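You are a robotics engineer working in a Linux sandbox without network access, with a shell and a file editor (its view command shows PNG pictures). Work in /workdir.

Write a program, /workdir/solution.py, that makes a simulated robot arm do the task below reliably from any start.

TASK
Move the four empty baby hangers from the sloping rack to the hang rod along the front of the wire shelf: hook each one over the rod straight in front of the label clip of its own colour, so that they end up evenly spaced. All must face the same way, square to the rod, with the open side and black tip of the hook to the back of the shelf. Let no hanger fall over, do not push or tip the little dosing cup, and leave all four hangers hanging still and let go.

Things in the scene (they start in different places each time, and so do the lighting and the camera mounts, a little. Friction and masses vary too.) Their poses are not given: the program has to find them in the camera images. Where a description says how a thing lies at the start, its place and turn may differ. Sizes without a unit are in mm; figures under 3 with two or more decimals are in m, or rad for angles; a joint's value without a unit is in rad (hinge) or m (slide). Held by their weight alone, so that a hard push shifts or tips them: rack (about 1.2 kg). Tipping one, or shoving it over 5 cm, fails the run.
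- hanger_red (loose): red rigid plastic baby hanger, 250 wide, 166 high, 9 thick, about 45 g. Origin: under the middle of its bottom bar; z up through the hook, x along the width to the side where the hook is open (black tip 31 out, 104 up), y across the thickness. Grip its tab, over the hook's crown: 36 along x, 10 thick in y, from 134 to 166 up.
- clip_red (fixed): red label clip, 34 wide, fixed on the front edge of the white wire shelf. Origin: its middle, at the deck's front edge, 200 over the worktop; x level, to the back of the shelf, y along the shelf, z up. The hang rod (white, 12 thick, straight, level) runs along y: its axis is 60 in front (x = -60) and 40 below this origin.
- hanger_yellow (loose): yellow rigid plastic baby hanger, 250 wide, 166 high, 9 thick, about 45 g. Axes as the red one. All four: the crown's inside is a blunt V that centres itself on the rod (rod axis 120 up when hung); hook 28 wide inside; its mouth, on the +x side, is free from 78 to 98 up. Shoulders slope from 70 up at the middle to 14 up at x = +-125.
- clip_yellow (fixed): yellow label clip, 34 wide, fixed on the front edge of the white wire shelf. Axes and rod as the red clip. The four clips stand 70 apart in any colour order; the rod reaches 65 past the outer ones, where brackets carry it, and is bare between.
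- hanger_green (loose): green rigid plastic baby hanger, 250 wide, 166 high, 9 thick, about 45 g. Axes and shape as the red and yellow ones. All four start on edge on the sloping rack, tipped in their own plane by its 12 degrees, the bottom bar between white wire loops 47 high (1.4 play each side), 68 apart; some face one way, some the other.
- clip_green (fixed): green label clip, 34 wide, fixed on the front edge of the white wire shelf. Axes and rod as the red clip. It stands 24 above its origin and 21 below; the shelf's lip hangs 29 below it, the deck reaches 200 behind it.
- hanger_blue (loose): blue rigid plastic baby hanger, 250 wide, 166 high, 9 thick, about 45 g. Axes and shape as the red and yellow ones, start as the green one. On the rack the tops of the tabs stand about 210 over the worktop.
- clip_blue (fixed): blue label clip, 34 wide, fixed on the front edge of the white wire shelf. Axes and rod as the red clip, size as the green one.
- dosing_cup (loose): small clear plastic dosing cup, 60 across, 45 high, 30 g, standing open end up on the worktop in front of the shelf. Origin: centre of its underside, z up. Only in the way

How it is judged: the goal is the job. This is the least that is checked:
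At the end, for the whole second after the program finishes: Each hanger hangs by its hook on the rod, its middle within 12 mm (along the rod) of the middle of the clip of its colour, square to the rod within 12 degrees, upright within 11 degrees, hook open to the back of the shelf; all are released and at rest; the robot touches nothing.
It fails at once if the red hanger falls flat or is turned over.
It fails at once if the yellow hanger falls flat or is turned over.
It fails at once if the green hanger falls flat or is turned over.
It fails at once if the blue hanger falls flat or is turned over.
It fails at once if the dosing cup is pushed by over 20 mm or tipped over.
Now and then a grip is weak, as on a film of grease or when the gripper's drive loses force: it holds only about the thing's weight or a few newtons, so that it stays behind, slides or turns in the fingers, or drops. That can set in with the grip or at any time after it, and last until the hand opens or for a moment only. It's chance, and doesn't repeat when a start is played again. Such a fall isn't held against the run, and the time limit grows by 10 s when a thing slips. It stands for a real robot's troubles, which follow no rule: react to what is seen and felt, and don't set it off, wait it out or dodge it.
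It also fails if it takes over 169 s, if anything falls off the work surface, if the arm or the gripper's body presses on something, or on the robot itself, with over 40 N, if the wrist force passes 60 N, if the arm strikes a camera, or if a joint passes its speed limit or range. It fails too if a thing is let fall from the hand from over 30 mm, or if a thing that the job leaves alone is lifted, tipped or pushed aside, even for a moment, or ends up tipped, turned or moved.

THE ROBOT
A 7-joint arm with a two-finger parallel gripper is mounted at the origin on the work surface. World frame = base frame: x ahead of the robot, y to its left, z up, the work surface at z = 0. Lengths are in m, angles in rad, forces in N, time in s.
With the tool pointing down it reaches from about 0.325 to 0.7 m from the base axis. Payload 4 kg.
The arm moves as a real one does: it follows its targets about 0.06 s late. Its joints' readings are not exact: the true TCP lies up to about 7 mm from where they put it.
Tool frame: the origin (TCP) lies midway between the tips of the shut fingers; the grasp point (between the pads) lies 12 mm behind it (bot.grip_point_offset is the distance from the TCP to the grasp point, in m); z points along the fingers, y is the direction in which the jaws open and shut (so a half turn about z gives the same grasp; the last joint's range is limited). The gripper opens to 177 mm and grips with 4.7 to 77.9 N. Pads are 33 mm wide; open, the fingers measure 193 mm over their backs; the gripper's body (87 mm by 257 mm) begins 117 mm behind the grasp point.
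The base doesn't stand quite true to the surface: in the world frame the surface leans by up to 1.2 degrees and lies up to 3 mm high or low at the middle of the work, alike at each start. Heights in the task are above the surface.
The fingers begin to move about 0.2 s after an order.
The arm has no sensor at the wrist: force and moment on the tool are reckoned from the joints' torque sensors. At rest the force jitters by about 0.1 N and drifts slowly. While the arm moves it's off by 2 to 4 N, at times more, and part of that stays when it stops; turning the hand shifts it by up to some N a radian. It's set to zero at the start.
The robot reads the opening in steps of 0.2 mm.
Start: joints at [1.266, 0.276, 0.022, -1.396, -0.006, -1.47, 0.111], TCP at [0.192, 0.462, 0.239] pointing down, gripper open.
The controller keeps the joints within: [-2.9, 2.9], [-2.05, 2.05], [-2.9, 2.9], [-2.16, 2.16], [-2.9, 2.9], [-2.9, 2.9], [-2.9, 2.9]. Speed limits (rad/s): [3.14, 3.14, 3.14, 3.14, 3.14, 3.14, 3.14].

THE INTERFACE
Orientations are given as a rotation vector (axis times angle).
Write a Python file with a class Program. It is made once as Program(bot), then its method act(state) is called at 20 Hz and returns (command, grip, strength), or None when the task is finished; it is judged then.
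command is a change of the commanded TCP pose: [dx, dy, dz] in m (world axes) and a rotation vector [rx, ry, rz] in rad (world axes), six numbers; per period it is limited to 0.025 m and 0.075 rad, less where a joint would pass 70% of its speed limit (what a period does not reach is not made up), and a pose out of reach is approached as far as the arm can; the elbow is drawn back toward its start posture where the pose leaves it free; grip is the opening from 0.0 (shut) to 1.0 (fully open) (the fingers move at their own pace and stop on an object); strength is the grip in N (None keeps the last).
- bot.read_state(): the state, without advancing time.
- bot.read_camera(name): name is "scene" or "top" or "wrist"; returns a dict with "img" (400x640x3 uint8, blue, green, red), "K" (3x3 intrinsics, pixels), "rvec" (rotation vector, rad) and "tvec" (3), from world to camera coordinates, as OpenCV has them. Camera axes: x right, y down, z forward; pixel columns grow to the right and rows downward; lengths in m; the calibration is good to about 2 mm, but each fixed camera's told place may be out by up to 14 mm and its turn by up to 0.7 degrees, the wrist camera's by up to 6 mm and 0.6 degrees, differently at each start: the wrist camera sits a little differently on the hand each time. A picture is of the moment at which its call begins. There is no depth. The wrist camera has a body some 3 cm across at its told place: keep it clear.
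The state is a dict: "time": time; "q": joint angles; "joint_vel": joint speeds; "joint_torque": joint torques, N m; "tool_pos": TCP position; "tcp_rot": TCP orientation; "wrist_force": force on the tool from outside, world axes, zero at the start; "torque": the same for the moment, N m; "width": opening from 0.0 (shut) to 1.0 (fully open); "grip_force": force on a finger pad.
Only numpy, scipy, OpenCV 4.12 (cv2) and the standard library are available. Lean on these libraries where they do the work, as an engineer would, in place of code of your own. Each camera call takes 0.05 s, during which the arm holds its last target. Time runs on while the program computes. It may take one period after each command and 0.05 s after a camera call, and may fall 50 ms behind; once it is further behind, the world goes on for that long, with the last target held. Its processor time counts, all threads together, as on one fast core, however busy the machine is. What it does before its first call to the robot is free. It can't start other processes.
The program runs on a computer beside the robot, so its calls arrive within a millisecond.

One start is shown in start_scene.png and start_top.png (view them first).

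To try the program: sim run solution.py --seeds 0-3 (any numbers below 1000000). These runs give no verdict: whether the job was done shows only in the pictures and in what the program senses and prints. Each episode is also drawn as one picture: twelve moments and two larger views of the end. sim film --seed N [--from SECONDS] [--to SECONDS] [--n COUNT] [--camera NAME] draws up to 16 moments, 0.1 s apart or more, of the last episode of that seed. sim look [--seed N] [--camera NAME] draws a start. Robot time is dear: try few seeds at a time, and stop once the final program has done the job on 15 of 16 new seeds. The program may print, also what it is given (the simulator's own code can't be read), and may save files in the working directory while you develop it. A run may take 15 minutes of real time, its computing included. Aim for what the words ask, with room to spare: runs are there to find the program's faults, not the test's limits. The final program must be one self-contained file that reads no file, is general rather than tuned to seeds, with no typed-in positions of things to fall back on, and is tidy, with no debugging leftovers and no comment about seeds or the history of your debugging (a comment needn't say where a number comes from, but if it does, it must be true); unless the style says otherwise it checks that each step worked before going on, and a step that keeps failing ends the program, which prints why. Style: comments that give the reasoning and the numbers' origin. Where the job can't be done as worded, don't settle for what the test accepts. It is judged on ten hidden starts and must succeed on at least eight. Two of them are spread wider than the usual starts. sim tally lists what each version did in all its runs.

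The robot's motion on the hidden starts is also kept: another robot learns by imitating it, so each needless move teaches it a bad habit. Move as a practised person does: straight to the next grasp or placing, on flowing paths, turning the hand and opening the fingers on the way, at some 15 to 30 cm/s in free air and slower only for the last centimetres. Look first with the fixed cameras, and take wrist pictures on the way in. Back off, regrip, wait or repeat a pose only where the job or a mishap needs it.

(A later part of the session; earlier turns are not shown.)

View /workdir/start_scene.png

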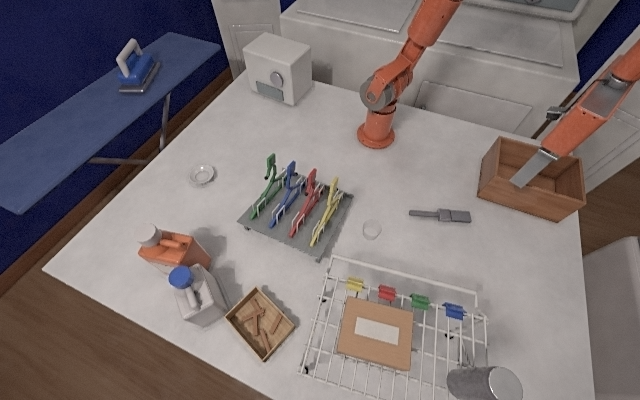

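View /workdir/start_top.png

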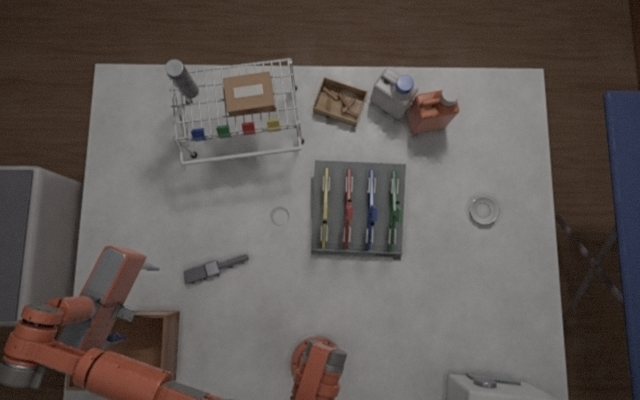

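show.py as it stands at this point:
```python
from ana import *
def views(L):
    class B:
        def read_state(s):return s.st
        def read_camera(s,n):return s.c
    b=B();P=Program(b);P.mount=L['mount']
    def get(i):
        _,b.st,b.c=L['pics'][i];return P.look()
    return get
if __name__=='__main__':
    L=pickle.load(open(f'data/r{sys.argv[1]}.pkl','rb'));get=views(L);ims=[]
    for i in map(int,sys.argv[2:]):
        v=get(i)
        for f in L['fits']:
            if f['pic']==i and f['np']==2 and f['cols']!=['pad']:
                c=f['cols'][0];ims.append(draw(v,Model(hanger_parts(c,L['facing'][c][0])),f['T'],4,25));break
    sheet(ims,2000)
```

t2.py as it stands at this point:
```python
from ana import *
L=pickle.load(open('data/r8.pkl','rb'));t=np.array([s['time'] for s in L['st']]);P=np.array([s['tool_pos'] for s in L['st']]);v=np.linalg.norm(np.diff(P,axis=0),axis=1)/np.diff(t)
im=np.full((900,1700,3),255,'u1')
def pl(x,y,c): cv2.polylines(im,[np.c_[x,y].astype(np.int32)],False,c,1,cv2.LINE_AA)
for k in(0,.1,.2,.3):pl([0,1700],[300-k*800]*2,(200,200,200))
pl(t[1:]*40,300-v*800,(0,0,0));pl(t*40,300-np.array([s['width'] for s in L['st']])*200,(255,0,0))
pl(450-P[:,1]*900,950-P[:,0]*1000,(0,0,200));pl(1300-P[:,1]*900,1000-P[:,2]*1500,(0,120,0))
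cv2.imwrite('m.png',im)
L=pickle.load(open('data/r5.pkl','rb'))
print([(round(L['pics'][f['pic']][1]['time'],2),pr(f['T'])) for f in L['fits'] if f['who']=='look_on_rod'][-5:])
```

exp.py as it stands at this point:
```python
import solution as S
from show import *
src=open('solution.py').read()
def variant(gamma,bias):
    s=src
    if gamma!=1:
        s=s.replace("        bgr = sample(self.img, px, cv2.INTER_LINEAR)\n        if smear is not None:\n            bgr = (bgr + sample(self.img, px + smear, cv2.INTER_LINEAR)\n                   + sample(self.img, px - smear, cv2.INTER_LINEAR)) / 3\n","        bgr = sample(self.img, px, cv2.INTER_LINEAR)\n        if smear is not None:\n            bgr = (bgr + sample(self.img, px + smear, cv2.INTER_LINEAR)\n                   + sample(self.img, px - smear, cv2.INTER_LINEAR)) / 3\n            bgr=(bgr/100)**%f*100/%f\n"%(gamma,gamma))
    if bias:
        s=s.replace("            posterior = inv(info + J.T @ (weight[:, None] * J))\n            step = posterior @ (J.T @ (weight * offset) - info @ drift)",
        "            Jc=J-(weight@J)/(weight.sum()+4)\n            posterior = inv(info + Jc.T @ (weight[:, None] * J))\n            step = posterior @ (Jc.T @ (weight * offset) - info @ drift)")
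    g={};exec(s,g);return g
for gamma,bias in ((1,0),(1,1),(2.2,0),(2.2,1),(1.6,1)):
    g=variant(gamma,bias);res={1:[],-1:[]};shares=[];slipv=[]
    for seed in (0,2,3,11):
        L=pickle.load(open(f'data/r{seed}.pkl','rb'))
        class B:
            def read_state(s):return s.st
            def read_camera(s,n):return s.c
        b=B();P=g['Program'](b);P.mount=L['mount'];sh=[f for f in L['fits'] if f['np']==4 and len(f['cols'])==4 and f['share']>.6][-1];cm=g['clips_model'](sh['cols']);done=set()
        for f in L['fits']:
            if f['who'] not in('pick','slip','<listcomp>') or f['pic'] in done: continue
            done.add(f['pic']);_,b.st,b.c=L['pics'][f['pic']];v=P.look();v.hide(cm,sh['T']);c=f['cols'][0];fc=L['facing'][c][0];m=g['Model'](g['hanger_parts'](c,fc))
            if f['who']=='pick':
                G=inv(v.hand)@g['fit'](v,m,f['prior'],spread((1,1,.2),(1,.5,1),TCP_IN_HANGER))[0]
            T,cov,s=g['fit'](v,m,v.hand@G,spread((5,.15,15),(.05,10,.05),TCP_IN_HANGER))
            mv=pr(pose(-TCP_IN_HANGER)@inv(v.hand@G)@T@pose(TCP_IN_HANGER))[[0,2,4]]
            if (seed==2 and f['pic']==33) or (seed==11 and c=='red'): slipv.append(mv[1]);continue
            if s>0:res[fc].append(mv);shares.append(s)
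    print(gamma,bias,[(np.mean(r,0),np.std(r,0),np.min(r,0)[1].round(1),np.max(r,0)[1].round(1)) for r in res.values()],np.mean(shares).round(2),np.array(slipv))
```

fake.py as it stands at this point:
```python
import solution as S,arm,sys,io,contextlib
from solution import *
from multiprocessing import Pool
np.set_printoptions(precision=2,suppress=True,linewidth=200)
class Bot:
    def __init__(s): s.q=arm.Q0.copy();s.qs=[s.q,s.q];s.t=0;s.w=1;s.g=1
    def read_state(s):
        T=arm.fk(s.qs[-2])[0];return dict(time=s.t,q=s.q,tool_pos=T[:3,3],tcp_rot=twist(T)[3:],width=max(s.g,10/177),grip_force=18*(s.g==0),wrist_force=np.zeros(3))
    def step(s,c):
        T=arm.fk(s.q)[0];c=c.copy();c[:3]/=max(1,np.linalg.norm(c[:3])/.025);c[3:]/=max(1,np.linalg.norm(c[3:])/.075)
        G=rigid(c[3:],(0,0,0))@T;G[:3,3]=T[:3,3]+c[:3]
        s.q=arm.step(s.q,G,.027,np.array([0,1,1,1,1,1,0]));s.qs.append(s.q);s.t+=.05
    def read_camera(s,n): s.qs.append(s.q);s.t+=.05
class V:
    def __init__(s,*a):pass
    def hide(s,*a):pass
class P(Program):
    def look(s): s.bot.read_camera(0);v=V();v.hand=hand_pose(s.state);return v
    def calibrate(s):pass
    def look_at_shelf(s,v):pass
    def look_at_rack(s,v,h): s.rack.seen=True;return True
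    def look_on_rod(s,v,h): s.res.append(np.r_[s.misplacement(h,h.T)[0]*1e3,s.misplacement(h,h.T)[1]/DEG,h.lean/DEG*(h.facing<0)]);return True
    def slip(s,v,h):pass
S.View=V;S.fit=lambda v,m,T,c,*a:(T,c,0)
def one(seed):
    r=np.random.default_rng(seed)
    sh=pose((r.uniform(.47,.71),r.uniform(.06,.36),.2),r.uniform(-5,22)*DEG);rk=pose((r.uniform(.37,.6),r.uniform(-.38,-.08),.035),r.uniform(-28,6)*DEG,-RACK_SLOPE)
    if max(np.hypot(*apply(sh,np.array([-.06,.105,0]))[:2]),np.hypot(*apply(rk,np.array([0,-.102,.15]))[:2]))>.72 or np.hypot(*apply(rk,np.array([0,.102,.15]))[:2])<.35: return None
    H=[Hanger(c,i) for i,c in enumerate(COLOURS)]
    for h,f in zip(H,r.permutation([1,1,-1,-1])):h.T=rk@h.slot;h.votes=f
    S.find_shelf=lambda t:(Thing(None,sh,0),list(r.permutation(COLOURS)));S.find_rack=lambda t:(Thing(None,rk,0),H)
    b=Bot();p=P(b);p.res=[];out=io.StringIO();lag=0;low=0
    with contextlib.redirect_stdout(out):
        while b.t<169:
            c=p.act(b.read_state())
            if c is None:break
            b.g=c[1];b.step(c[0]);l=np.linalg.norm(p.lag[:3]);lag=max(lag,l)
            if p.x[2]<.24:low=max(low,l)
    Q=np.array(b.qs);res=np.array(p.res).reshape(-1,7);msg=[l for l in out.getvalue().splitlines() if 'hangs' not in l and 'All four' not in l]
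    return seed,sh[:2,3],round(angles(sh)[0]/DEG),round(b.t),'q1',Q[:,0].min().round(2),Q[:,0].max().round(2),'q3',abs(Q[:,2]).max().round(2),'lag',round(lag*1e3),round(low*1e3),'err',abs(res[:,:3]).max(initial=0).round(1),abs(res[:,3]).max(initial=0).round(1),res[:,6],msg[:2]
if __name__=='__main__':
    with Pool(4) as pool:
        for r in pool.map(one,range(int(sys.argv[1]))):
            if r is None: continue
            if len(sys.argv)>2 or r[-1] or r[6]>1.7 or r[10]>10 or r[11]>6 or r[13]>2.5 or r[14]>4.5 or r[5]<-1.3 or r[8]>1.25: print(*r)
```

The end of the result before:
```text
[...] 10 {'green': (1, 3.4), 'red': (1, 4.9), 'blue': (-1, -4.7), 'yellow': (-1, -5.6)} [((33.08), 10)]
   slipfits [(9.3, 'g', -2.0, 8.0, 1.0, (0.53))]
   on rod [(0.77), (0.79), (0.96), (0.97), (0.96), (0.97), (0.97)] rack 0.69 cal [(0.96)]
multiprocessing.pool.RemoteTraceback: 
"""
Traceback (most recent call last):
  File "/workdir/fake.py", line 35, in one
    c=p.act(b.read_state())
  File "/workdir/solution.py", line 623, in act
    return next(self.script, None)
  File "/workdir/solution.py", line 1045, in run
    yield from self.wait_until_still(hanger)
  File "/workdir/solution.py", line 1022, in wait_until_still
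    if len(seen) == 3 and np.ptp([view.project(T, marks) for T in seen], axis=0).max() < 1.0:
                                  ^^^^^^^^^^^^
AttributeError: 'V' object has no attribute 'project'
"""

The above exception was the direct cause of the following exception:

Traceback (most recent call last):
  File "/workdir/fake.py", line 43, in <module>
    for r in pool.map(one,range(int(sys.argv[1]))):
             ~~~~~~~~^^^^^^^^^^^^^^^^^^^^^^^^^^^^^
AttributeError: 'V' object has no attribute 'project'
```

```bash
cd /workdir; wc -l solution.py; sed -i 's/    def hide(s,\*a):pass/    def hide(s,*a):pass\n    def project(s,*a):return np.zeros((3,2))/' fake.py; python3 fake.py 200; cat > t2.py <<'E'
from show import *
rows=[];ims=[]
for seed in (0,2,3,4,5,7,8,10,11):
    L=pickle.load(open(f'data/r{seed}.pkl','rb'));get=views(L)
    for f in L['fits']:
        if f['np']==2 and f['cols']!=['pad'] and 0<f['share']<.76: rows.append((round(f['share'],2),seed,f['pic'],f['who'],f['cols'][0],f,L,get))
rows.sort(key=lambda r:r[0]);print([r[:5] for r in rows])
seen=set()
for r in rows:
    if r[1:3] in seen: continue
    seen.add(r[1:3]);ims.append(draw(r[7](r[2]),Model(hanger_parts(r[4],r[6]['facing'][r[4]][0])),r[5]['T'],3,20))
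sheet(ims[:12],1900)
E
python3 t2.py | sed 's/np.float64//g'
```

View /workdir/m.png

```text
1058 solution.py
1 [0.59 0.35] -1 43 q1 -0.56 1.27 q3 0.64 lag 3 2 err 7.4 0.0 [ 0. 12. 12.  0.  0.  0.  0.] []
2 [0.53 0.15] 17 37 q1 -0.47 1.27 q3 0.5 lag 3 2 err 7.4 1.5 [ 0.  0.  0. 12. 12. 12. 12.] []
3 [0.49 0.13] 17 43 q1 -0.78 1.27 q3 0.5 lag 3 2 err 7.4 1.6 [-6. 12. -0.  0.  0.  0.  0.] []
4 [0.7  0.21] 21 40 q1 -0.44 1.27 q3 0.47 lag 3 2 err 7.4 0.6 [12. 12.  0.  0.  0.  0.  0.] []
5 [0.66 0.3 ] 9 44 q1 -0.8 1.27 q3 0.59 lag 3 2 err 7.4 0.0 [ 0. 12. 12.  0.  0.  0.  0.] []
6 [0.6  0.16] 5 36 q1 -0.24 1.27 q3 0.38 lag 3 2 err 7.4 0.0 [12.  0.  0. 12. 12. 12. 12.] []
7 [0.62 0.33] 16 42 q1 -0.7 1.27 q3 0.56 lag 3 2 err 7.4 0.0 [ 0. 12.  0. 12. 12. 12. 12.] []
8 [0.55 0.36] 4 39 q1 -0.31 1.27 q3 0.61 lag 3 2 err 7.4 0.0 [12.  0.  0. 12. 12. 12. 12.] []
9 [0.68 0.15] 11 36 q1 -0.45 1.27 q3 0.41 lag 3 2 err 7.4 0.0 [ 0. 12.  0. 12. 12. 12. 12.] []
10 [0.7  0.12] 17 37 q1 -0.61 1.27 q3 0.49 lag 3 2 err 7.4 1.0 [ 0. 12. 12.  0.  0.  0.  0.] []
11 [0.5  0.21] 11 42 q1 -0.82 1.27 q3 0.77 lag 3 2 err 7.4 2.8 [ 0.  0.  0. 12. 12. 12. 12.] []
12 [0.53 0.34] 0 43 q1 -0.58 1.27 q3 0.7 lag 3 2 err 7.5 0.0 [12. 12.  0.  0.  0.  0.  0.] []
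13 [0.68 0.32] 17 44 q1 -0.88 1.27 q3 0.55 lag 3 2 err 7.4 0.9 [12.  0. 12.  0.  0.  0.  0.] []
14 [0.67 0.17] 14 41 q1 -0.41 1.27 q3 0.54 lag 3 2 err 7.4 1.7 [12.  0. 12.  0.  0.  0.  0.] []
15 [0.64 0.3 ] 4 40 q1 -0.4 1.27 q3 0.55 lag 3 2 err 7.4 0.0 [ 0.  0. 12. 12. 12. 12. 12.] []
16 [0.61 0.19] -2 39 q1 -0.44 1.27 q3 0.5 lag 3 2 err 7.4 0.0 [12.  0.  0. 12. 12. 12. 12.] []
17 [0.67 0.11] 10 40 q1 -0.72 1.27 q3 0.42 lag 3 2 err 7.4 1.2 [12.  0.  0. 12. 12. 12. 12.] []
18 [0.57 0.28] 3 39 q1 -0.19 1.27 q3 0.42 lag 3 2 err 7.4 0.0 [12.  0.  0. 12. 12. 12. 12.] []
19 [0.57 0.34] 2 42 q1 -0.71 1.27 q3 0.6 lag 3 2 err 7.5 0.0 [ 0. 12.  0. 12. 12. 12. 12.] []
20 [0.54 0.2 ] -2 41 q1 -0.58 1.27 q3 0.46 lag 3 2 err 7.5 0.0 [ 0. 12.  0. 12. 12. 12. 12.] []
21 [0.66 0.24] 14 40 q1 -0.48 1.27 q3 0.53 lag 3 2 err 7.4 1.6 [ 0.  0. 12. 12. 12. 12. 12.] []
22 [0.56 0.12] -3 39 q1 -0.59 1.27 q3 0.46 lag 3 2 err 7.4 0.4 [ 0. 12.  0.  0.  0.  0.  0.] []
23 [0.64 0.25] -2 38 q1 -0.49 1.27 q3 0.58 lag 3 2 err 7.4 0.0 [ 0. 12.  0. 12. 12. 12. 12.] []
24 [0.55 0.18] 11 40 q1 -0.5 1.27 q3 0.45 lag 3 2 err 7.4 0.0 [12. 12.  0.  0.  0.  0.  0.] []
25 [0.51 0.06] 1 39 q1 -0.8 1.27 q3 0.49 lag 3 2 err 7.4 0.0 [-0. -0. 12. 12. 12. 12. 12.] []
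26 [0.59 0.13] -3 36 q1 -0.37 1.27 q3 0.44 lag 3 2 err 7.5 0.0 [ 0. 12.  0. 12. 12. 12. 12.] []
27 [0.64 0.15] -2 37 q1 -0.18 1.27 q3 0.43 lag 3 2 err 7.4 0.0 [12.  0. 12.  0.  0.  0.  0.] []
28 [0.67 0.33] 16 45 q1 -0.84 1.27 q3 0.56 lag 3 2 err 7.4 0.0 [12.  0. 12.  0.  0.  0.  0.] []
29 [0.48 0.21] 9 44 q1 -0.67 1.27 q3 0.53 lag 3 2 err 7.4 1.7 [ 0.  0. 12.  0.  0.  0.  0.] []
30 [0.53 0.19] -3 37 q1 -0.39 1.27 q3 0.44 lag 3 2 err 7.4 0.0 [ 0. 12.  0. 12. 12. 12. 12.] []
31 [0.69 0.08] 13 36 q1 -0.47 1.27 q3 0.38 lag 3 2 err 7.4 1.0 [12.  0. 12.  0.  0.  0.  0.] []
32 [0.51 0.23] 5 37 q1 -0.38 1.27 q3 0.49 lag 3 2 err 7.4 0.0 [ 0.  0. 12. 12. 12. 12. 12.] []
33 [0.58 0.23] 20 39 q1 -0.5 1.27 q3 0.48 lag 3 2 err 7.4 1.5 [ 0. 12.  0. 12. 12. 12. 12.] []
34 [0.47 0.32] 2 40 q1 -0.51 1.27 q3 0.64 lag 3 2 err 7.4 0.0 [ 0.  0. 12. 12. 12. 12. 12.] []
35 [0.55 0.2 ] 20 43 q1 -0.68 1.27 q3 0.63 lag 3 2 err 7.4 2.7 [ 0.  0.  0. 12. 12. 12. 12.] []
36 [0.51 0.18] 19 39 q1 -0.41 1.27 q3 0.47 lag 3 2 err 7.4 1.5 [-0.  0.  0.  0.  0.  0.  0.] []
37 [0.64 0.26] -3 40 q1 -0.65 1.27 q3 0.64 lag 3 2 err 7.4 0.0 [ 0. 12.  0. 12. 12. 12. 12.] []
38 [0.59 0.13] 14 38 q1 -0.22 1.27 q3 0.66 lag 3 2 err 7.4 2.6 [12.  0.  0.  0.  0.  0.  0.] []
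39 [0.59 0.22] -1 39 q1 -0.48 1.27 q3 0.5 lag 3 2 err 7.5 0.0 [ 0. 12. 12.  0.  0.  0.  0.] []
40 [0.65 0.27] 20 39 q1 -0.48 1.27 q3 0.48 lag 3 2 err 7.4 1.5 [ 0. 12.  0. 12. 12. 12. 12.] []
42 [0.66 0.19] 18 42 q1 -0.96 1.27 q3 0.58 lag 3 2 err 7.4 1.5 [ 0.  0. 12. 12. 12. 12. 12.] []
43 [0.63 0.07] -4 37 q1 -0.42 1.27 q3 0.4 lag 3 2 err 7.5 1.5 [ 0.  0. 12. 12. 12. 12. 12.] []
44 [0.5  0.14] 6 42 q1 -0.82 1.27 q3 0.65 lag 3 2 err 7.4 3.3 [ 0.  0. -6.  0.  0.  0.  0.] []
45 [0.61 0.22] 16 41 q1 -0.56 1.27 q3 0.56 lag 3 2 err 7.4 1.4 [12. 12.  0.  0.  0.  0.  0.] []
46 [0.69 0.08] 2 37 q1 -0.39 1.27 q3 0.62 lag 3 2 err 7.4 2.0 [ 0.  0. 12. 12. 12. 12. 12.] []
47 [0.65 0.29] 8 38 q1 -0.07 1.27 q3 0.53 lag 3 2 err 7.4 0.0 [ 0.  0. 12. 12. 12. 12. 12.] []
48 [0.56 0.24] 9 39 q1 -0.42 1.27 q3 0.43 lag 3 2 err 7.4 0.0 [12.  0. 12.  0.  0.  0.  0.] []
49 [0.56 0.24] 6 41 q1 -0.41 1.27 q3 0.42 lag 3 2 err 7.4 0.0 [12.  0.  0. 12. 12. 12. 12.] []
50 [0.66 0.31] 10 43 q1 -0.67 1.27 q3 0.56 lag 3 2 err 7.4 0.0 [12.  0. 12.  0.  0.  0.  0.] []
51 [0.7  0.15] 2 39 q1 -0.24 1.27 q3 0.45 lag 3 2 err 7.4 0.7 [ 0. 12. 12.  0.  0.  0.  0.] []
52 [0.62 0.23] 9 40 q1 -0.55 1.27 q3 0.52 lag 3 2 err 7.4 0.0 [12.  0. 12.  0.  0.  0.  0.] []
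53 [0.47 0.28] 4 45 q1 -0.8 1.27 q3 0.75 lag 3 2 err 7.4 0.0 [12. 12.  0.  0.  0.  0.  0.] []
54 [0.52 0.22] -3 42 q1 -0.8 1.27 q3 0.68 lag 3 2 err 7.5 0.0 [12.  0.  0. 12. 12. 12. 12.] []
56 [0.64 0.07] 21 37 q1 -0.46 1.27 q3 0.5 lag 3 2 err 7.4 1.5 [12.  0.  0.  0.  0.  0.  0.] []
57 [0.63 0.2 ] 18 40 q1 -0.54 1.27 q3 0.63 lag 3 2 err 7.4 2.2 [ 0.  0. 12. 12. 12. 12. 12.] []
58 [0.54 0.32] 2 41 q1 -0.11 1.27 q3 0.54 lag 3 2 err 7.4 0.0 [12.  0. 12.  0.  0.  0.  0.] []
59 [0.61 0.31] -2 43 q1 -0.65 1.27 q3 0.56 lag 3 2 err 7.5 0.0 [ 0. 12. 12.  0.  0.  0.  0.] []
60 [0.55 0.07] -4 38 q1 -0.31 1.27 q3 0.37 lag 3 2 err 7.5 0.0 [ 0. 12.  0.  0.  0.  0.  0.] []
61 [0.56 0.29] 13 41 q1 -0.63 1.27 q3 0.6 lag 3 2 err 7.4 0.0 [12.  0.  0. 12. 12. 12. 12.] []
62 [0.62 0.28] 16 39 q1 -0.46 1.27 q3 0.46 lag 3 2 err 7.4 0.0 [12.  0.  0. 12. 12. 12. 12.] []
63 [0.6  0.36] 0 43 q1 -0.62 1.27 q3 0.57 lag 3 2 err 7.4 0.0 [12.  0. 12.  0.  0.  0.  0.] []
65 [0.48 0.22] 5 39 q1 -0.12 1.27 q3 0.51 lag 3 2 err 7.5 0.0 [ 0.  0. 12.  0.  0.  0.  0.] []
67 [0.57 0.1 ] 9 39 q1 -0.5 1.27 q3 0.54 lag 3 2 err 7.4 2.7 [0. 0. 0. 0. 0. 0. 0.] []
68 [0.59 0.31] 13 40 q1 -0.19 1.27 q3 0.42 lag 3 2 err 7.4 0.0 [12. 12.  0.  0.  0.  0.  0.] []
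69 [0.61 0.22] 18 40 q1 -0.53 1.27 q3 0.53 lag 3 2 err 7.4 2.2 [ 0.  0. 12. 12. 12. 12. 12.] []
70 [0.56 0.28] 4 38 q1 -0.33 1.27 q3 0.52 lag 3 2 err 7.4 0.0 [ 0.  0. 12. 12. 12. 12. 12.] []
71 [0.53 0.22] 16 43 q1 -0.68 1.27 q3 0.62 lag 3 2 err 7.5 3.2 [0. 0. 0. 0. 0. 0. 0.] []
72 [0.67 0.06] 1 38 q1 -0.37 1.27 q3 0.54 lag 3 2 err 7.4 1.5 [ 0. 12. 12.  0.  0.  0.  0.] []
73 [0.59 0.15] 2 42 q1 -0.59 1.27 q3 0.42 lag 3 2 err 7.4 1.5 [12. 12.  0.  0.  0.  0.  0.] []
74 [0.68 0.22] 13 38 q1 -0.51 1.27 q3 0.5 lag 3 2 err 7.4 0.0 [ 0. 12.  0. 12. 12. 12. 12.] []
75 [0.52 0.11] 13 36 q1 -0.3 1.27 q3 0.68 lag 3 2 err 7.4 3.7 [ 0.  0. -6. 12. 12. 12. 12.] []
77 [0.66 0.23] 2 41 q1 -0.61 1.27 q3 0.51 lag 3 2 err 7.4 0.0 [ 0.  0. 12. 12. 12. 12. 12.] []
78 [0.57 0.33] 9 42 q1 -0.62 1.27 q3 0.59 lag 3 2 err 7.4 0.0 [12.  0.  0. 12. 12. 12. 12.] []
79 [0.69 0.08] 20 39 q1 -0.84 1.27 q3 0.48 lag 3 2 err 7.4 1.4 [12. 12.  0.  0.  0.  0.  0.] []
80 [0.65 0.07] -4 37 q1 -0.42 1.27 q3 0.44 lag 3 2 err 7.4 0.0 [ 0.  0. 12. 12. 12. 12. 12.] []
81 [0.57 0.12] 20 38 q1 -0.68 1.27 q3 0.45 lag 3 2 err 7.4 0.7 [ 0.  0. 12.  0.  0.  0.  0.] []
83 [0.55 0.07] 12 39 q1 -0.62 1.27 q3 0.52 lag 3 2 err 7.4 1.5 [ 0. 12.  0.  0.  0.  0.  0.] []
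84 [0.65 0.33] 15 44 q1 -0.74 1.27 q3 0.5 lag 3 2 err 7.4 0.0 [12. 12.  0.  0.  0.  0.  0.] []
85 [0.48 0.2 ] 7 37 q1 -0.26 1.27 q3 0.43 lag 3 2 err 7.4 0.0 [ 0. -0. 12. 12. 12. 12. 12.] []
86 [0.62 0.11] 12 37 q1 -0.74 1.27 q3 0.52 lag 3 2 err 7.4 1.4 [ 0.  0. 12. 12. 12. 12. 12.] []
87 [0.61 0.3 ] 0 42 q1 -0.52 1.27 q3 0.47 lag 3 2 err 7.5 0.0 [ 0.  0. 12. 12. 12. 12. 12.] []
88 [0.52 0.27] 14 41 q1 -0.28 1.27 q3 0.46 lag 3 2 err 7.4 0.0 [12.  0. 12.  0.  0.  0.  0.] []
89 [0.61 0.29] 15 40 q1 -0.58 1.27 q3 0.54 lag 3 2 err 7.4 0.0 [ 0. 12.  0. 12. 12. 12. 12.] []
90 [0.56 0.26] 9 40 q1 -0.38 1.27 q3 0.42 lag 3 2 err 7.5 0.0 [12.  0.  0. 12. 12. 12. 12.] []
91 [0.54 0.33] 17 40 q1 -0.31 1.27 q3 0.51 lag 3 2 err 7.5 0.0 [12. 12.  0.  0.  0.  0.  0.] []
92 [0.61 0.08] 4 42 q1 -0.91 1.27 q3 0.43 lag 3 2 err 7.4 2.1 [12.  0. 12.  0.  0.  0.  0.] []
93 [0.71 0.22] 7 41 q1 -0.29 1.27 q3 0.41 lag 3 2 err 7.4 0.4 [12.  0. 12.  0.  0.  0.  0.] []
94 [0.53 0.3 ] 14 42 q1 -0.62 1.27 q3 0.54 lag 3 2 err 7.4 0.0 [ 0.  0. 12. 12. 12. 12. 12.] []
95 [0.6  0.33] 1 43 q1 -0.54 1.27 q3 0.5 lag 3 2 err 7.4 0.0 [12.  0. 12.  0.  0.  0.  0.] []
96 [0.65 0.28] 10 41 q1 -0.49 1.27 q3 0.42 lag 3 2 err 7.4 0.0 [12.  0. 12.  0.  0.  0.  0.] []
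97 [0.63 0.19] 9 41 q1 -0.74 1.27 q3 0.48 lag 3 2 err 7.4 0.0 [ 0. 12. 12.  0.  0.  0.  0.] []
99 [0.59 0.23] 9 40 q1 -0.39 1.27 q3 0.41 lag 3 2 err 7.4 0.0 [12.  0. 12.  0.  0.  0.  0.] []
100 [0.67 0.24] 3 39 q1 -0.18 1.27 q3 0.43 lag 3 2 err 7.4 0.0 [12. 12.  0.  0.  0.  0.  0.] []
101 [0.7  0.17] 16 39 q1 -0.78 1.27 q3 0.54 lag 3 2 err 7.4 0.9 [ 0.  0. 12. 12. 12. 12. 12.] []
102 [0.51 0.24] 17 40 q1 -0.36 1.27 q3 0.48 lag 3 2 err 7.4 0.0 [12. 12.  0.  0.  0.  0.  0.] []
103 [0.55 0.13] 0 38 q1 -0.32 1.27 q3 0.41 lag 3 2 err 7.5 1.5 [12.  0.  0.  0.  0.  0.  0.] []
104 [0.67 0.27] 1 40 q1 -0.6 1.27 q3 0.6 lag 3 2 err 7.5 0.0 [ 0.  0. 12. 12. 12. 12. 12.] []
106 [0.71 0.07] -2 38 q1 -0.24 1.27 q3 0.41 lag 3 2 err 7.4 1.5 [12.  0. 12.  0.  0.  0.  0.] []
107 [0.63 0.2 ] 9 42 q1 -0.37 1.27 q3 0.45 lag 3 2 err 7.4 1.5 [ 0. 12. 12.  0.  0.  0.  0.] []
108 [0.68 0.25] -2 40 q1 -0.64 1.27 q3 0.59 lag 3 2 err 7.4 0.0 [ 0.  0. 12. 12. 12. 12. 12.] []
109 [0.6  0.31] 15 42 q1 -0.37 1.27 q3 0.51 lag 3 2 err 7.4 0.0 [12. 12.  0.  0.  0.  0.  0.] []
110 [0.69 0.21] 14 41 q1 -0.8 1.27 q3 0.53 lag 3 2 err 7.4 1.5 [ 0.  0. 12. 12. 12. 12. 12.] []
111 [0.51 0.11] 9 37 q1 -0.35 1.27 q3 0.42 lag 3 2 err 7.4 0.0 [-0.  0. -0. 12. 12. 12. 12.] []
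112 [0.5  0.31] 17 44 q1 -0.83 1.27 q3 0.82 lag 3 2 err 7.4 0.0 [ 0. 12.  0. 12. 12. 12. 12.] []
113 [0.49 0.11] -1 37 q1 -0.62 1.27 q3 0.47 lag 3 2 err 7.5 0.0 [ 0. 12. -0. 12. 12. 12. 12.] []
114 [0.64 0.1 ] 7 39 q1 -0.42 1.27 q3 0.43 lag 3 2 err 7.5 1.8 [ 0. 12. 12.  0.  0.  0.  0.] []
115 [0.64 0.24] 10 44 q1 -0.71 1.27 q3 0.47 lag 3 2 err 7.4 0.4 [12.  0. 12.  0.  0.  0.  0.] []
116 [0.51 0.32] 21 41 q1 -0.53 1.27 q3 0.54 lag 3 2 err 7.4 1.0 [ 0.  0.  0. 12. 12. 12. 12.] []
117 [0.68 0.11] 11 38 q1 -0.46 1.27 q3 0.51 lag 3 2 err 7.4 1.5 [ 0. 12. 12.  0.  0.  0.  0.] []
119 [0.7  0.28] 17 41 q1 -0.21 1.27 q3 0.5 lag 3 2 err 7.4 0.0 [12. 12.  0.  0.  0.  0.  0.] []
120 [0.67 0.08] 2 38 q1 -0.45 1.27 q3 0.44 lag 3 2 err 7.4 0.8 [ 0. 12. 12.  0.  0.  0.  0.] []
121 [0.62 0.15] 17 37 q1 -0.51 1.27 q3 0.46 lag 3 2 err 7.4 0.5 [ 0. 12.  0. 12. 12. 12. 12.] []
122 [0.67 0.11] 5 37 q1 -0.36 1.27 q3 0.56 lag 3 2 err 7.4 1.5 [ 0. 12.  0. 12. 12. 12. 12.] []
123 [0.63 0.08] 1 38 q1 -0.75 1.27 q3 0.57 lag 3 2 err 7.4 0.0 [ 0.  0. 12. 12. 12. 12. 12.] []
124 [0.66 0.3 ] 21 39 q1 -0.52 1.27 q3 0.48 lag 3 2 err 7.4 1.5 [ 0.  0. 12. 12. 12. 12. 12.] []
125 [0.67 0.21] 6 43 q1 -0.89 1.27 q3 0.47 lag 3 2 err 7.4 0.3 [12. 12.  0.  0.  0.  0.  0.] []
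126 [0.47 0.34] -3 45 q1 -0.67 1.27 q3 0.57 lag 3 2 err 7.4 0.0 [12.  0.  0. 12. 12. 12. 12.] []
127 [0.48 0.12] 3 41 q1 -0.65 1.27 q3 0.47 lag 3 2 err 7.4 2.3 [-12.   0.   0.  12.  12.  12.  12.] []
128 [0.63 0.2 ] 7 41 q1 -0.84 1.27 q3 0.52 lag 3 2 err 7.4 0.0 [12.  0.  0. 12. 12. 12. 12.] []
129 [0.56 0.13] 19 39 q1 -0.54 1.27 q3 0.56 lag 3 2 err 7.5 2.8 [ 0.  0. 12.  0.  0.  0.  0.] []
130 [0.58 0.08] 3 38 q1 -0.35 1.27 q3 0.59 lag 3 2 err 7.4 1.5 [ 0. 12.  0.  0.  0.  0.  0.] []
131 [0.63 0.24] 9 42 q1 -0.86 1.27 q3 0.58 lag 3 2 err 7.4 0.2 [ 0.  0. 12. 12. 12. 12. 12.] []
132 [0.5 0.3] 15 41 q1 -0.25 1.27 q3 0.39 lag 3 2 err 7.4 0.0 [ 0. 12. 12.  0.  0.  0.  0.] []
133 [0.7  0.21] 5 40 q1 -0.34 1.27 q3 0.5 lag 3 2 err 7.4 0.0 [ 0. 12. 12.  0.  0.  0.  0.] []
134 [0.7  0.21] 10 41 q1 -0.66 1.27 q3 0.48 lag 3 2 err 7.4 0.0 [12.  0. 12.  0.  0.  0.  0.] []
135 [0.6  0.14] 19 40 q1 -0.63 1.27 q3 0.42 lag 3 2 err 7.4 1.4 [12. 12.  0.  0.  0.  0.  0.] []
136 [0.5  0.08] -2 37 q1 -0.34 1.27 q3 0.42 lag 3 2 err 7.4 4.0 [-6.  0.  0. 12. 12. 12. 12.] []
137 [0.68 0.14] 7 39 q1 -0.54 1.27 q3 0.58 lag 3 2 err 7.4 1.8 [ 0.  0. 12. 12. 12. 12. 12.] []
138 [0.61 0.3 ] 10 41 q1 -0.29 1.27 q3 0.38 lag 3 2 err 7.4 0.0 [12. 12.  0.  0.  0.  0.  0.] []
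139 [0.57 0.23] -1 39 q1 -0.07 1.27 q3 0.43 lag 3 2 err 7.4 0.0 [12.  0. 12.  0.  0.  0.  0.] []
140 [0.63 0.25] 14 41 q1 -0.41 1.27 q3 0.5 lag 3 2 err 7.4 0.1 [12.  0. 12.  0.  0.  0.  0.] []
142 [0.48 0.09] 12 39 q1 -0.42 1.27 q3 0.41 lag 3 2 err 7.4 1.8 [-6. -6. -0.  0.  0.  0.  0.] []
143 [0.57 0.35] 9 40 q1 -0.38 1.27 q3 0.54 lag 3 2 err 7.4 0.0 [ 0. 12. 12.  0.  0.  0.  0.] []
144 [0.66 0.08] 3 38 q1 -0.71 1.27 q3 0.52 lag 3 2 err 7.4 1.4 [12.  0.  0. 12. 12. 12. 12.] []
145 [0.61 0.14] 18 37 q1 -0.31 1.27 q3 0.42 lag 3 2 err 7.4 1.4 [12. 12.  0.  0.  0.  0.  0.] []
146 [0.66 0.17] 6 39 q1 -0.12 1.27 q3 0.41 lag 3 2 err 7.4 0.0 [12. 12.  0.  0.  0.  0.  0.] []
148 [0.62 0.22] 15 39 q1 -0.67 1.27 q3 0.45 lag 3 2 err 7.4 0.0 [12.  0.  0. 12. 12. 12. 12.] []
149 [0.49 0.14] 1 39 q1 -0.49 1.27 q3 0.42 lag 3 2 err 7.4 0.0 [-0.  0. 12. 12. 12. 12. 12.] []
150 [0.47 0.34] 16 40 q1 -0.34 1.27 q3 0.57 lag 3 2 err 7.4 0.0 [ 0. 12. 12.  0.  0.  0.  0.] []
151 [0.59 0.17] 14 39 q1 -0.62 1.27 q3 0.52 lag 3 2 err 7.4 1.6 [0. 0. 0. 0. 0. 0. 0.] []
152 [0.52 0.14] -4 38 q1 -0.49 1.27 q3 0.47 lag 3 2 err 7.4 0.0 [ 0.  0.  0. 12. 12. 12. 12.] []
153 [0.69 0.22] -2 41 q1 -0.64 1.27 q3 0.53 lag 3 2 err 7.4 0.0 [ 0. 12. 12.  0.  0.  0.  0.] []
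154 [0.61 0.26] 1 40 q1 -0.21 1.27 q3 0.42 lag 3 2 err 7.4 0.0 [12.  0.  0. 12. 12. 12. 12.] []
155 [0.54 0.31] 5 42 q1 -0.68 1.27 q3 0.57 lag 3 2 err 7.4 0.0 [ 0.  0. 12. 12. 12. 12. 12.] []
156 [0.5  0.06] -2 39 q1 -0.78 1.27 q3 0.59 lag 3 2 err 7.4 2.4 [  0.   0. -12.  12.  12.  12.  12.] []
157 [0.53 0.32] 6 42 q1 -0.69 1.27 q3 0.57 lag 3 2 err 7.4 0.0 [ 0. 12. 12.  0.  0.  0.  0.] []
159 [0.66 0.23] 5 39 q1 -0.06 1.27 q3 0.39 lag 3 2 err 7.4 0.0 [12.  0. 12.  0.  0.  0.  0.] []
160 [0.6  0.24] 5 40 q1 -0.33 1.27 q3 0.44 lag 3 2 err 7.4 0.0 [ 0. 12. 12.  0.  0.  0.  0.] []
161 [0.58 0.28] 1 41 q1 -0.39 1.27 q3 0.49 lag 3 2 err 7.4 0.0 [12. 12.  0.  0.  0.  0.  0.] []
162 [0.49 0.13] 12 42 q1 -0.87 1.27 q3 0.65 lag 3 2 err 7.4 1.5 [-6.  0. -0.  0.  0.  0.  0.] []
163 [0.66 0.07] 10 39 q1 -0.69 1.27 q3 0.51 lag 3 2 err 7.4 1.7 [12.  0.  0. 12. 12. 12. 12.] []
164 [0.49 0.17] 5 42 q1 -0.85 1.27 q3 0.67 lag 3 2 err 7.5 0.0 [12. 12.  0. -0. -0. -0. -0.] []
165 [0.58 0.23] 16 38 q1 -0.24 1.27 q3 0.41 lag 3 2 err 7.4 0.6 [ 0.  0. 12. 12. 12. 12. 12.] []
166 [0.64 0.11] 14 38 q1 -0.26 1.27 q3 0.43 lag 3 2 err 7.4 2.2 [12. 12.  0.  0.  0.  0.  0.] []
167 [0.5  0.25] 11 39 q1 -0.21 1.27 q3 0.47 lag 3 2 err 7.4 0.0 [ 0. 12.  0.  0.  0.  0.  0.] []
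168 [0.53 0.07] 17 39 q1 -0.43 1.27 q3 0.41 lag 3 2 err 7.5 1.9 [ 0.  0. -0.  0.  0.  0.  0.] []
169 [0.58 0.29] 7 44 q1 -0.66 1.27 q3 0.54 lag 3 2 err 7.4 0.0 [12. 12.  0.  0.  0.  0.  0.] []
170 [0.66 0.35] 18 44 q1 -0.87 1.27 q3 0.62 lag 3 2 err 7.4 0.0 [12. 12.  0.  0.  0.  0.  0.] []
171 [0.49 0.29] 10 39 q1 -0.32 1.27 q3 0.43 lag 3 2 err 7.4 0.0 [ 0. 12.  0. 12. 12. 12. 12.] []
172 [0.51 0.34] 11 40 q1 -0.5 1.27 q3 0.59 lag 3 2 err 7.4 0.0 [ 0.  0. 12. 12. 12. 12. 12.] []
173 [0.49 0.21] 3 41 q1 -0.66 1.27 q3 0.59 lag 3 2 err 7.4 0.0 [12.  0.  0. 12. 12. 12. 12.] []
174 [0.69 0.31] 20 44 q1 -0.81 1.27 q3 0.59 lag 3 2 err 7.4 1.5 [12.  0.  0. 12. 12. 12. 12.] []
175 [0.61 0.22] -3 42 q1 -0.84 1.27 q3 0.66 lag 3 2 err 7.4 0.0 [12.  0.  0. 12. 12. 12. 12.] []
176 [0.69 0.1 ] 20 35 q1 -0.35 1.27 q3 0.6 lag 3 2 err 7.4 1.8 [12.  0.  0. 12. 12. 12. 12.] []
177 [0.59 0.15] 11 39 q1 -0.21 1.27 q3 0.39 lag 3 2 err 7.4 1.5 [12.  0.  0.  0.  0.  0.  0.] []
178 [0.65 0.07] -5 38 q1 -0.7 1.27 q3 0.44 lag 3 2 err 7.4 0.0 [12.  0.  0. 12. 12. 12. 12.] []
180 [0.61 0.26] 10 43 q1 -0.75 1.27 q3 0.47 lag 3 2 err 7.5 0.0 [12.  0. 12.  0.  0.  0.  0.] []
181 [0.66 0.24] 7 37 q1 -0.24 1.27 q3 0.42 lag 3 2 err 7.4 0.0 [ 0.  0. 12. 12. 12. 12. 12.] []
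182 [0.51 0.16] 8 38 q1 -0.29 1.27 q3 0.41 lag 3 2 err 7.4 0.1 [12.  0. -0.  0.  0.  0.  0.] []
184 [0.47 0.24] 19 41 q1 -0.29 1.27 q3 0.6 lag 3 2 err 7.4 3.6 [ 0. -6.  0.  0.  0.  0.  0.] []
185 [0.52 0.22] 5 42 q1 -0.6 1.27 q3 0.54 lag 3 2 err 7.4 0.0 [ 0. 12.  0.  0.  0.  0.  0.] []
186 [0.6  0.25] 19 38 q1 -0.46 1.27 q3 0.44 lag 3 2 err 7.4 1.2 [ 0.  0. 12. 12. 12. 12. 12.] []
187 [0.53 0.17] 9 38 q1 -0.2 1.27 q3 0.45 lag 3 2 err 7.5 0.7 [ 0.  0. 12.  0.  0.  0.  0.] []
188 [0.49 0.28] 18 40 q1 -0.26 1.27 q3 0.48 lag 3 2 err 7.4 0.0 [ 0. 12. 12.  0.  0.  0.  0.] []
189 [0.59 0.1 ] 7 42 q1 -0.6 1.27 q3 0.46 lag 3 2 err 7.4 1.7 [ 0.  0. 12.  0.  0.  0.  0.] []
190 [0.6  0.08] 22 39 q1 -0.55 1.27 q3 0.61 lag 3 2 err 7.4 2.7 [12.  0.  0.  0.  0.  0.  0.] []
192 [0.63 0.24] -5 38 q1 -0.16 1.27 q3 0.42 lag 3 2 err 7.5 0.0 [12. 12.  0.  0.  0.  0.  0.] []
193 [0.59 0.14] 14 42 q1 -0.9 1.27 q3 0.65 lag 3 2 err 7.4 2.3 [12.  0.  0.  0.  0.  0.  0.] []
195 [0.48 0.09] 16 37 q1 -0.36 1.27 q3 0.47 lag 3 2 err 7.4 0.0 [ 0. -0. -6. -0. -0. -0. -0.] []
196 [0.68 0.19] 15 40 q1 -0.68 1.27 q3 0.51 lag 3 2 err 7.4 1.4 [ 0. 12.  0. 12. 12. 12. 12.] []
197 [0.69 0.3 ] 17 41 q1 -0.66 1.27 q3 0.53 lag 3 2 err 7.4 0.0 [ 0. 12. 12.  0.  0.  0.  0.] []
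199 [0.63 0.24] -3 39 q1 -0.58 1.27 q3 0.6 lag 3 2 err 7.4 0.0 [12.  0.  0. 12. 12. 12. 12.] []
[((0.53), 10, 9, 'slip', 'green'), ((0.57), 10, 9, 'slip', 'green'), ((0.6), 7, 15, 'slip', 'green'), ((0.61), 7, 15, 'slip', 'green'), ((0.63), 7, 2, 'look_at_rack', 'green'), ((0.67), 11, 2, 'look_at_rack', 'red'), ((0.68), 4, 25, 'slip', 'green'), ((0.68), 4, 26, 'slip', 'green'), ((0.68), 4, 26, 'slip', 'green'), ((0.68), 4, 27, 'look_on_rod', 'green'), ((0.69), 10, 2, 'look_at_rack', 'green'), ((0.71), 8, 19, 'slip', 'green'), ((0.71), 8, 19, 'slip', 'green'), ((0.73), 4, 2, 'look_at_rack', 'red'), ((0.73), 7, 14, 'slip', 'green'), ((0.74), 4, 25, 'slip', 'green'), ((0.75), 0, 20, 'look_on_rod', 'green'), ((0.75), 7, 14, 'slip', 'green'), ((0.75), 10, 8, 'slip', 'green'), ((0.75), 10, 8, 'slip', 'green'), ((0.76), 3, 19, 'slip', 'green'), ((0.76), 3, 19, 'slip', 'green'), ((0.76), 3, 38, 'look_on_rod', 'yellow')]
```

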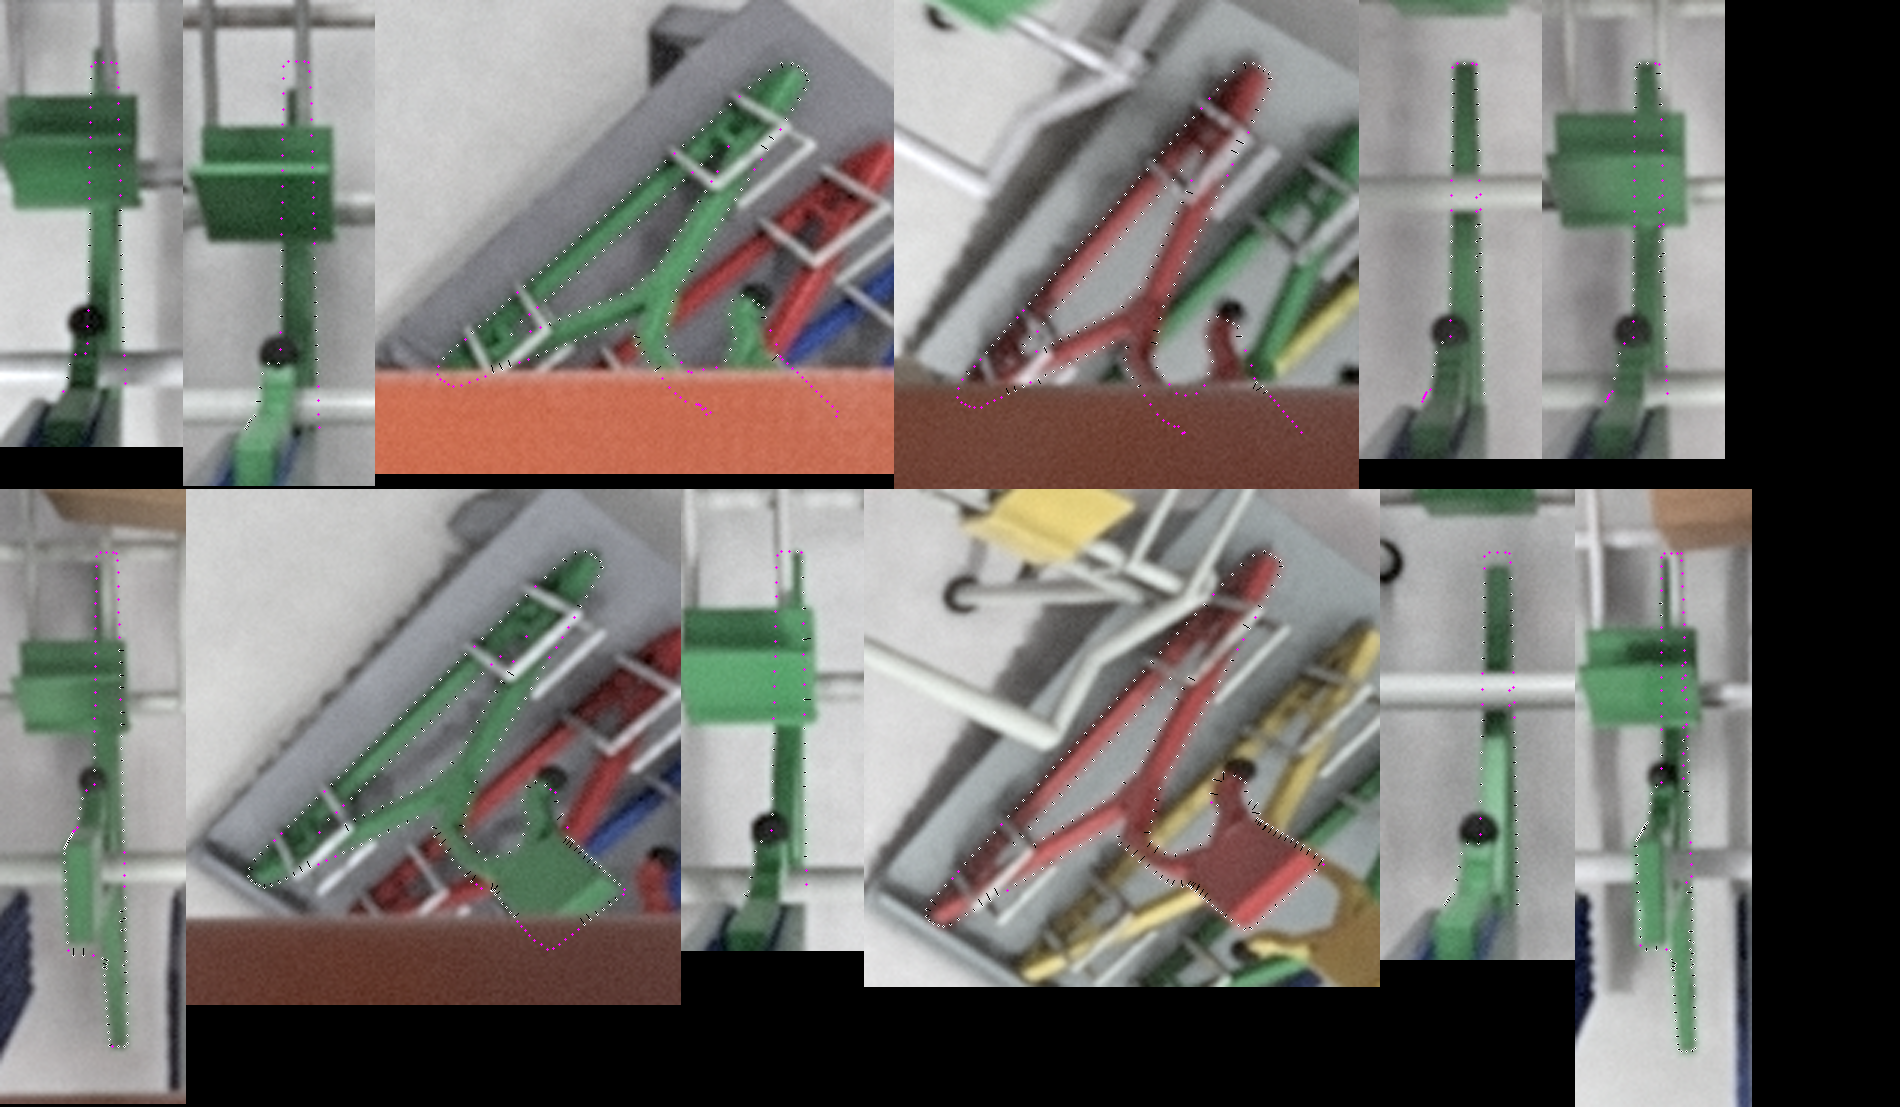

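```bash
cd /workdir; cat > t2.py <<'E'
from show import *
for seed in (0,2,3,4,5,7,8,10,11):
    L=pickle.load(open(f'data/r{seed}.pkl','rb'));v=views(L)(2);im=v.img[:,380:600];red=np.median((im[...,2]-im[...,1])/(im[...,2]+5),1)
    print(seed,250+np.argmax(red[250:]>.2),[round(v.project(v.hand,np.array([x,0,z])*MM)[1]) for x,z in((44.5,182),(47,182),(49,182),(20,128),(16,128))])
E
python3 t2.py
```

```text
0 302 [326, 312, 300, 293, 303]
2 301 [322, 308, 297, 291, 301]
3 291 [307, 291, 279, 284, 294]
4 279 [278, 264, 253, 272, 282]
5 275 [268, 254, 242, 267, 278]
7 290 [305, 290, 278, 284, 294]
8 299 [310, 295, 283, 286, 296]
10 295 [306, 292, 281, 284, 294]
11 301 [316, 303, 292, 289, 299]
```

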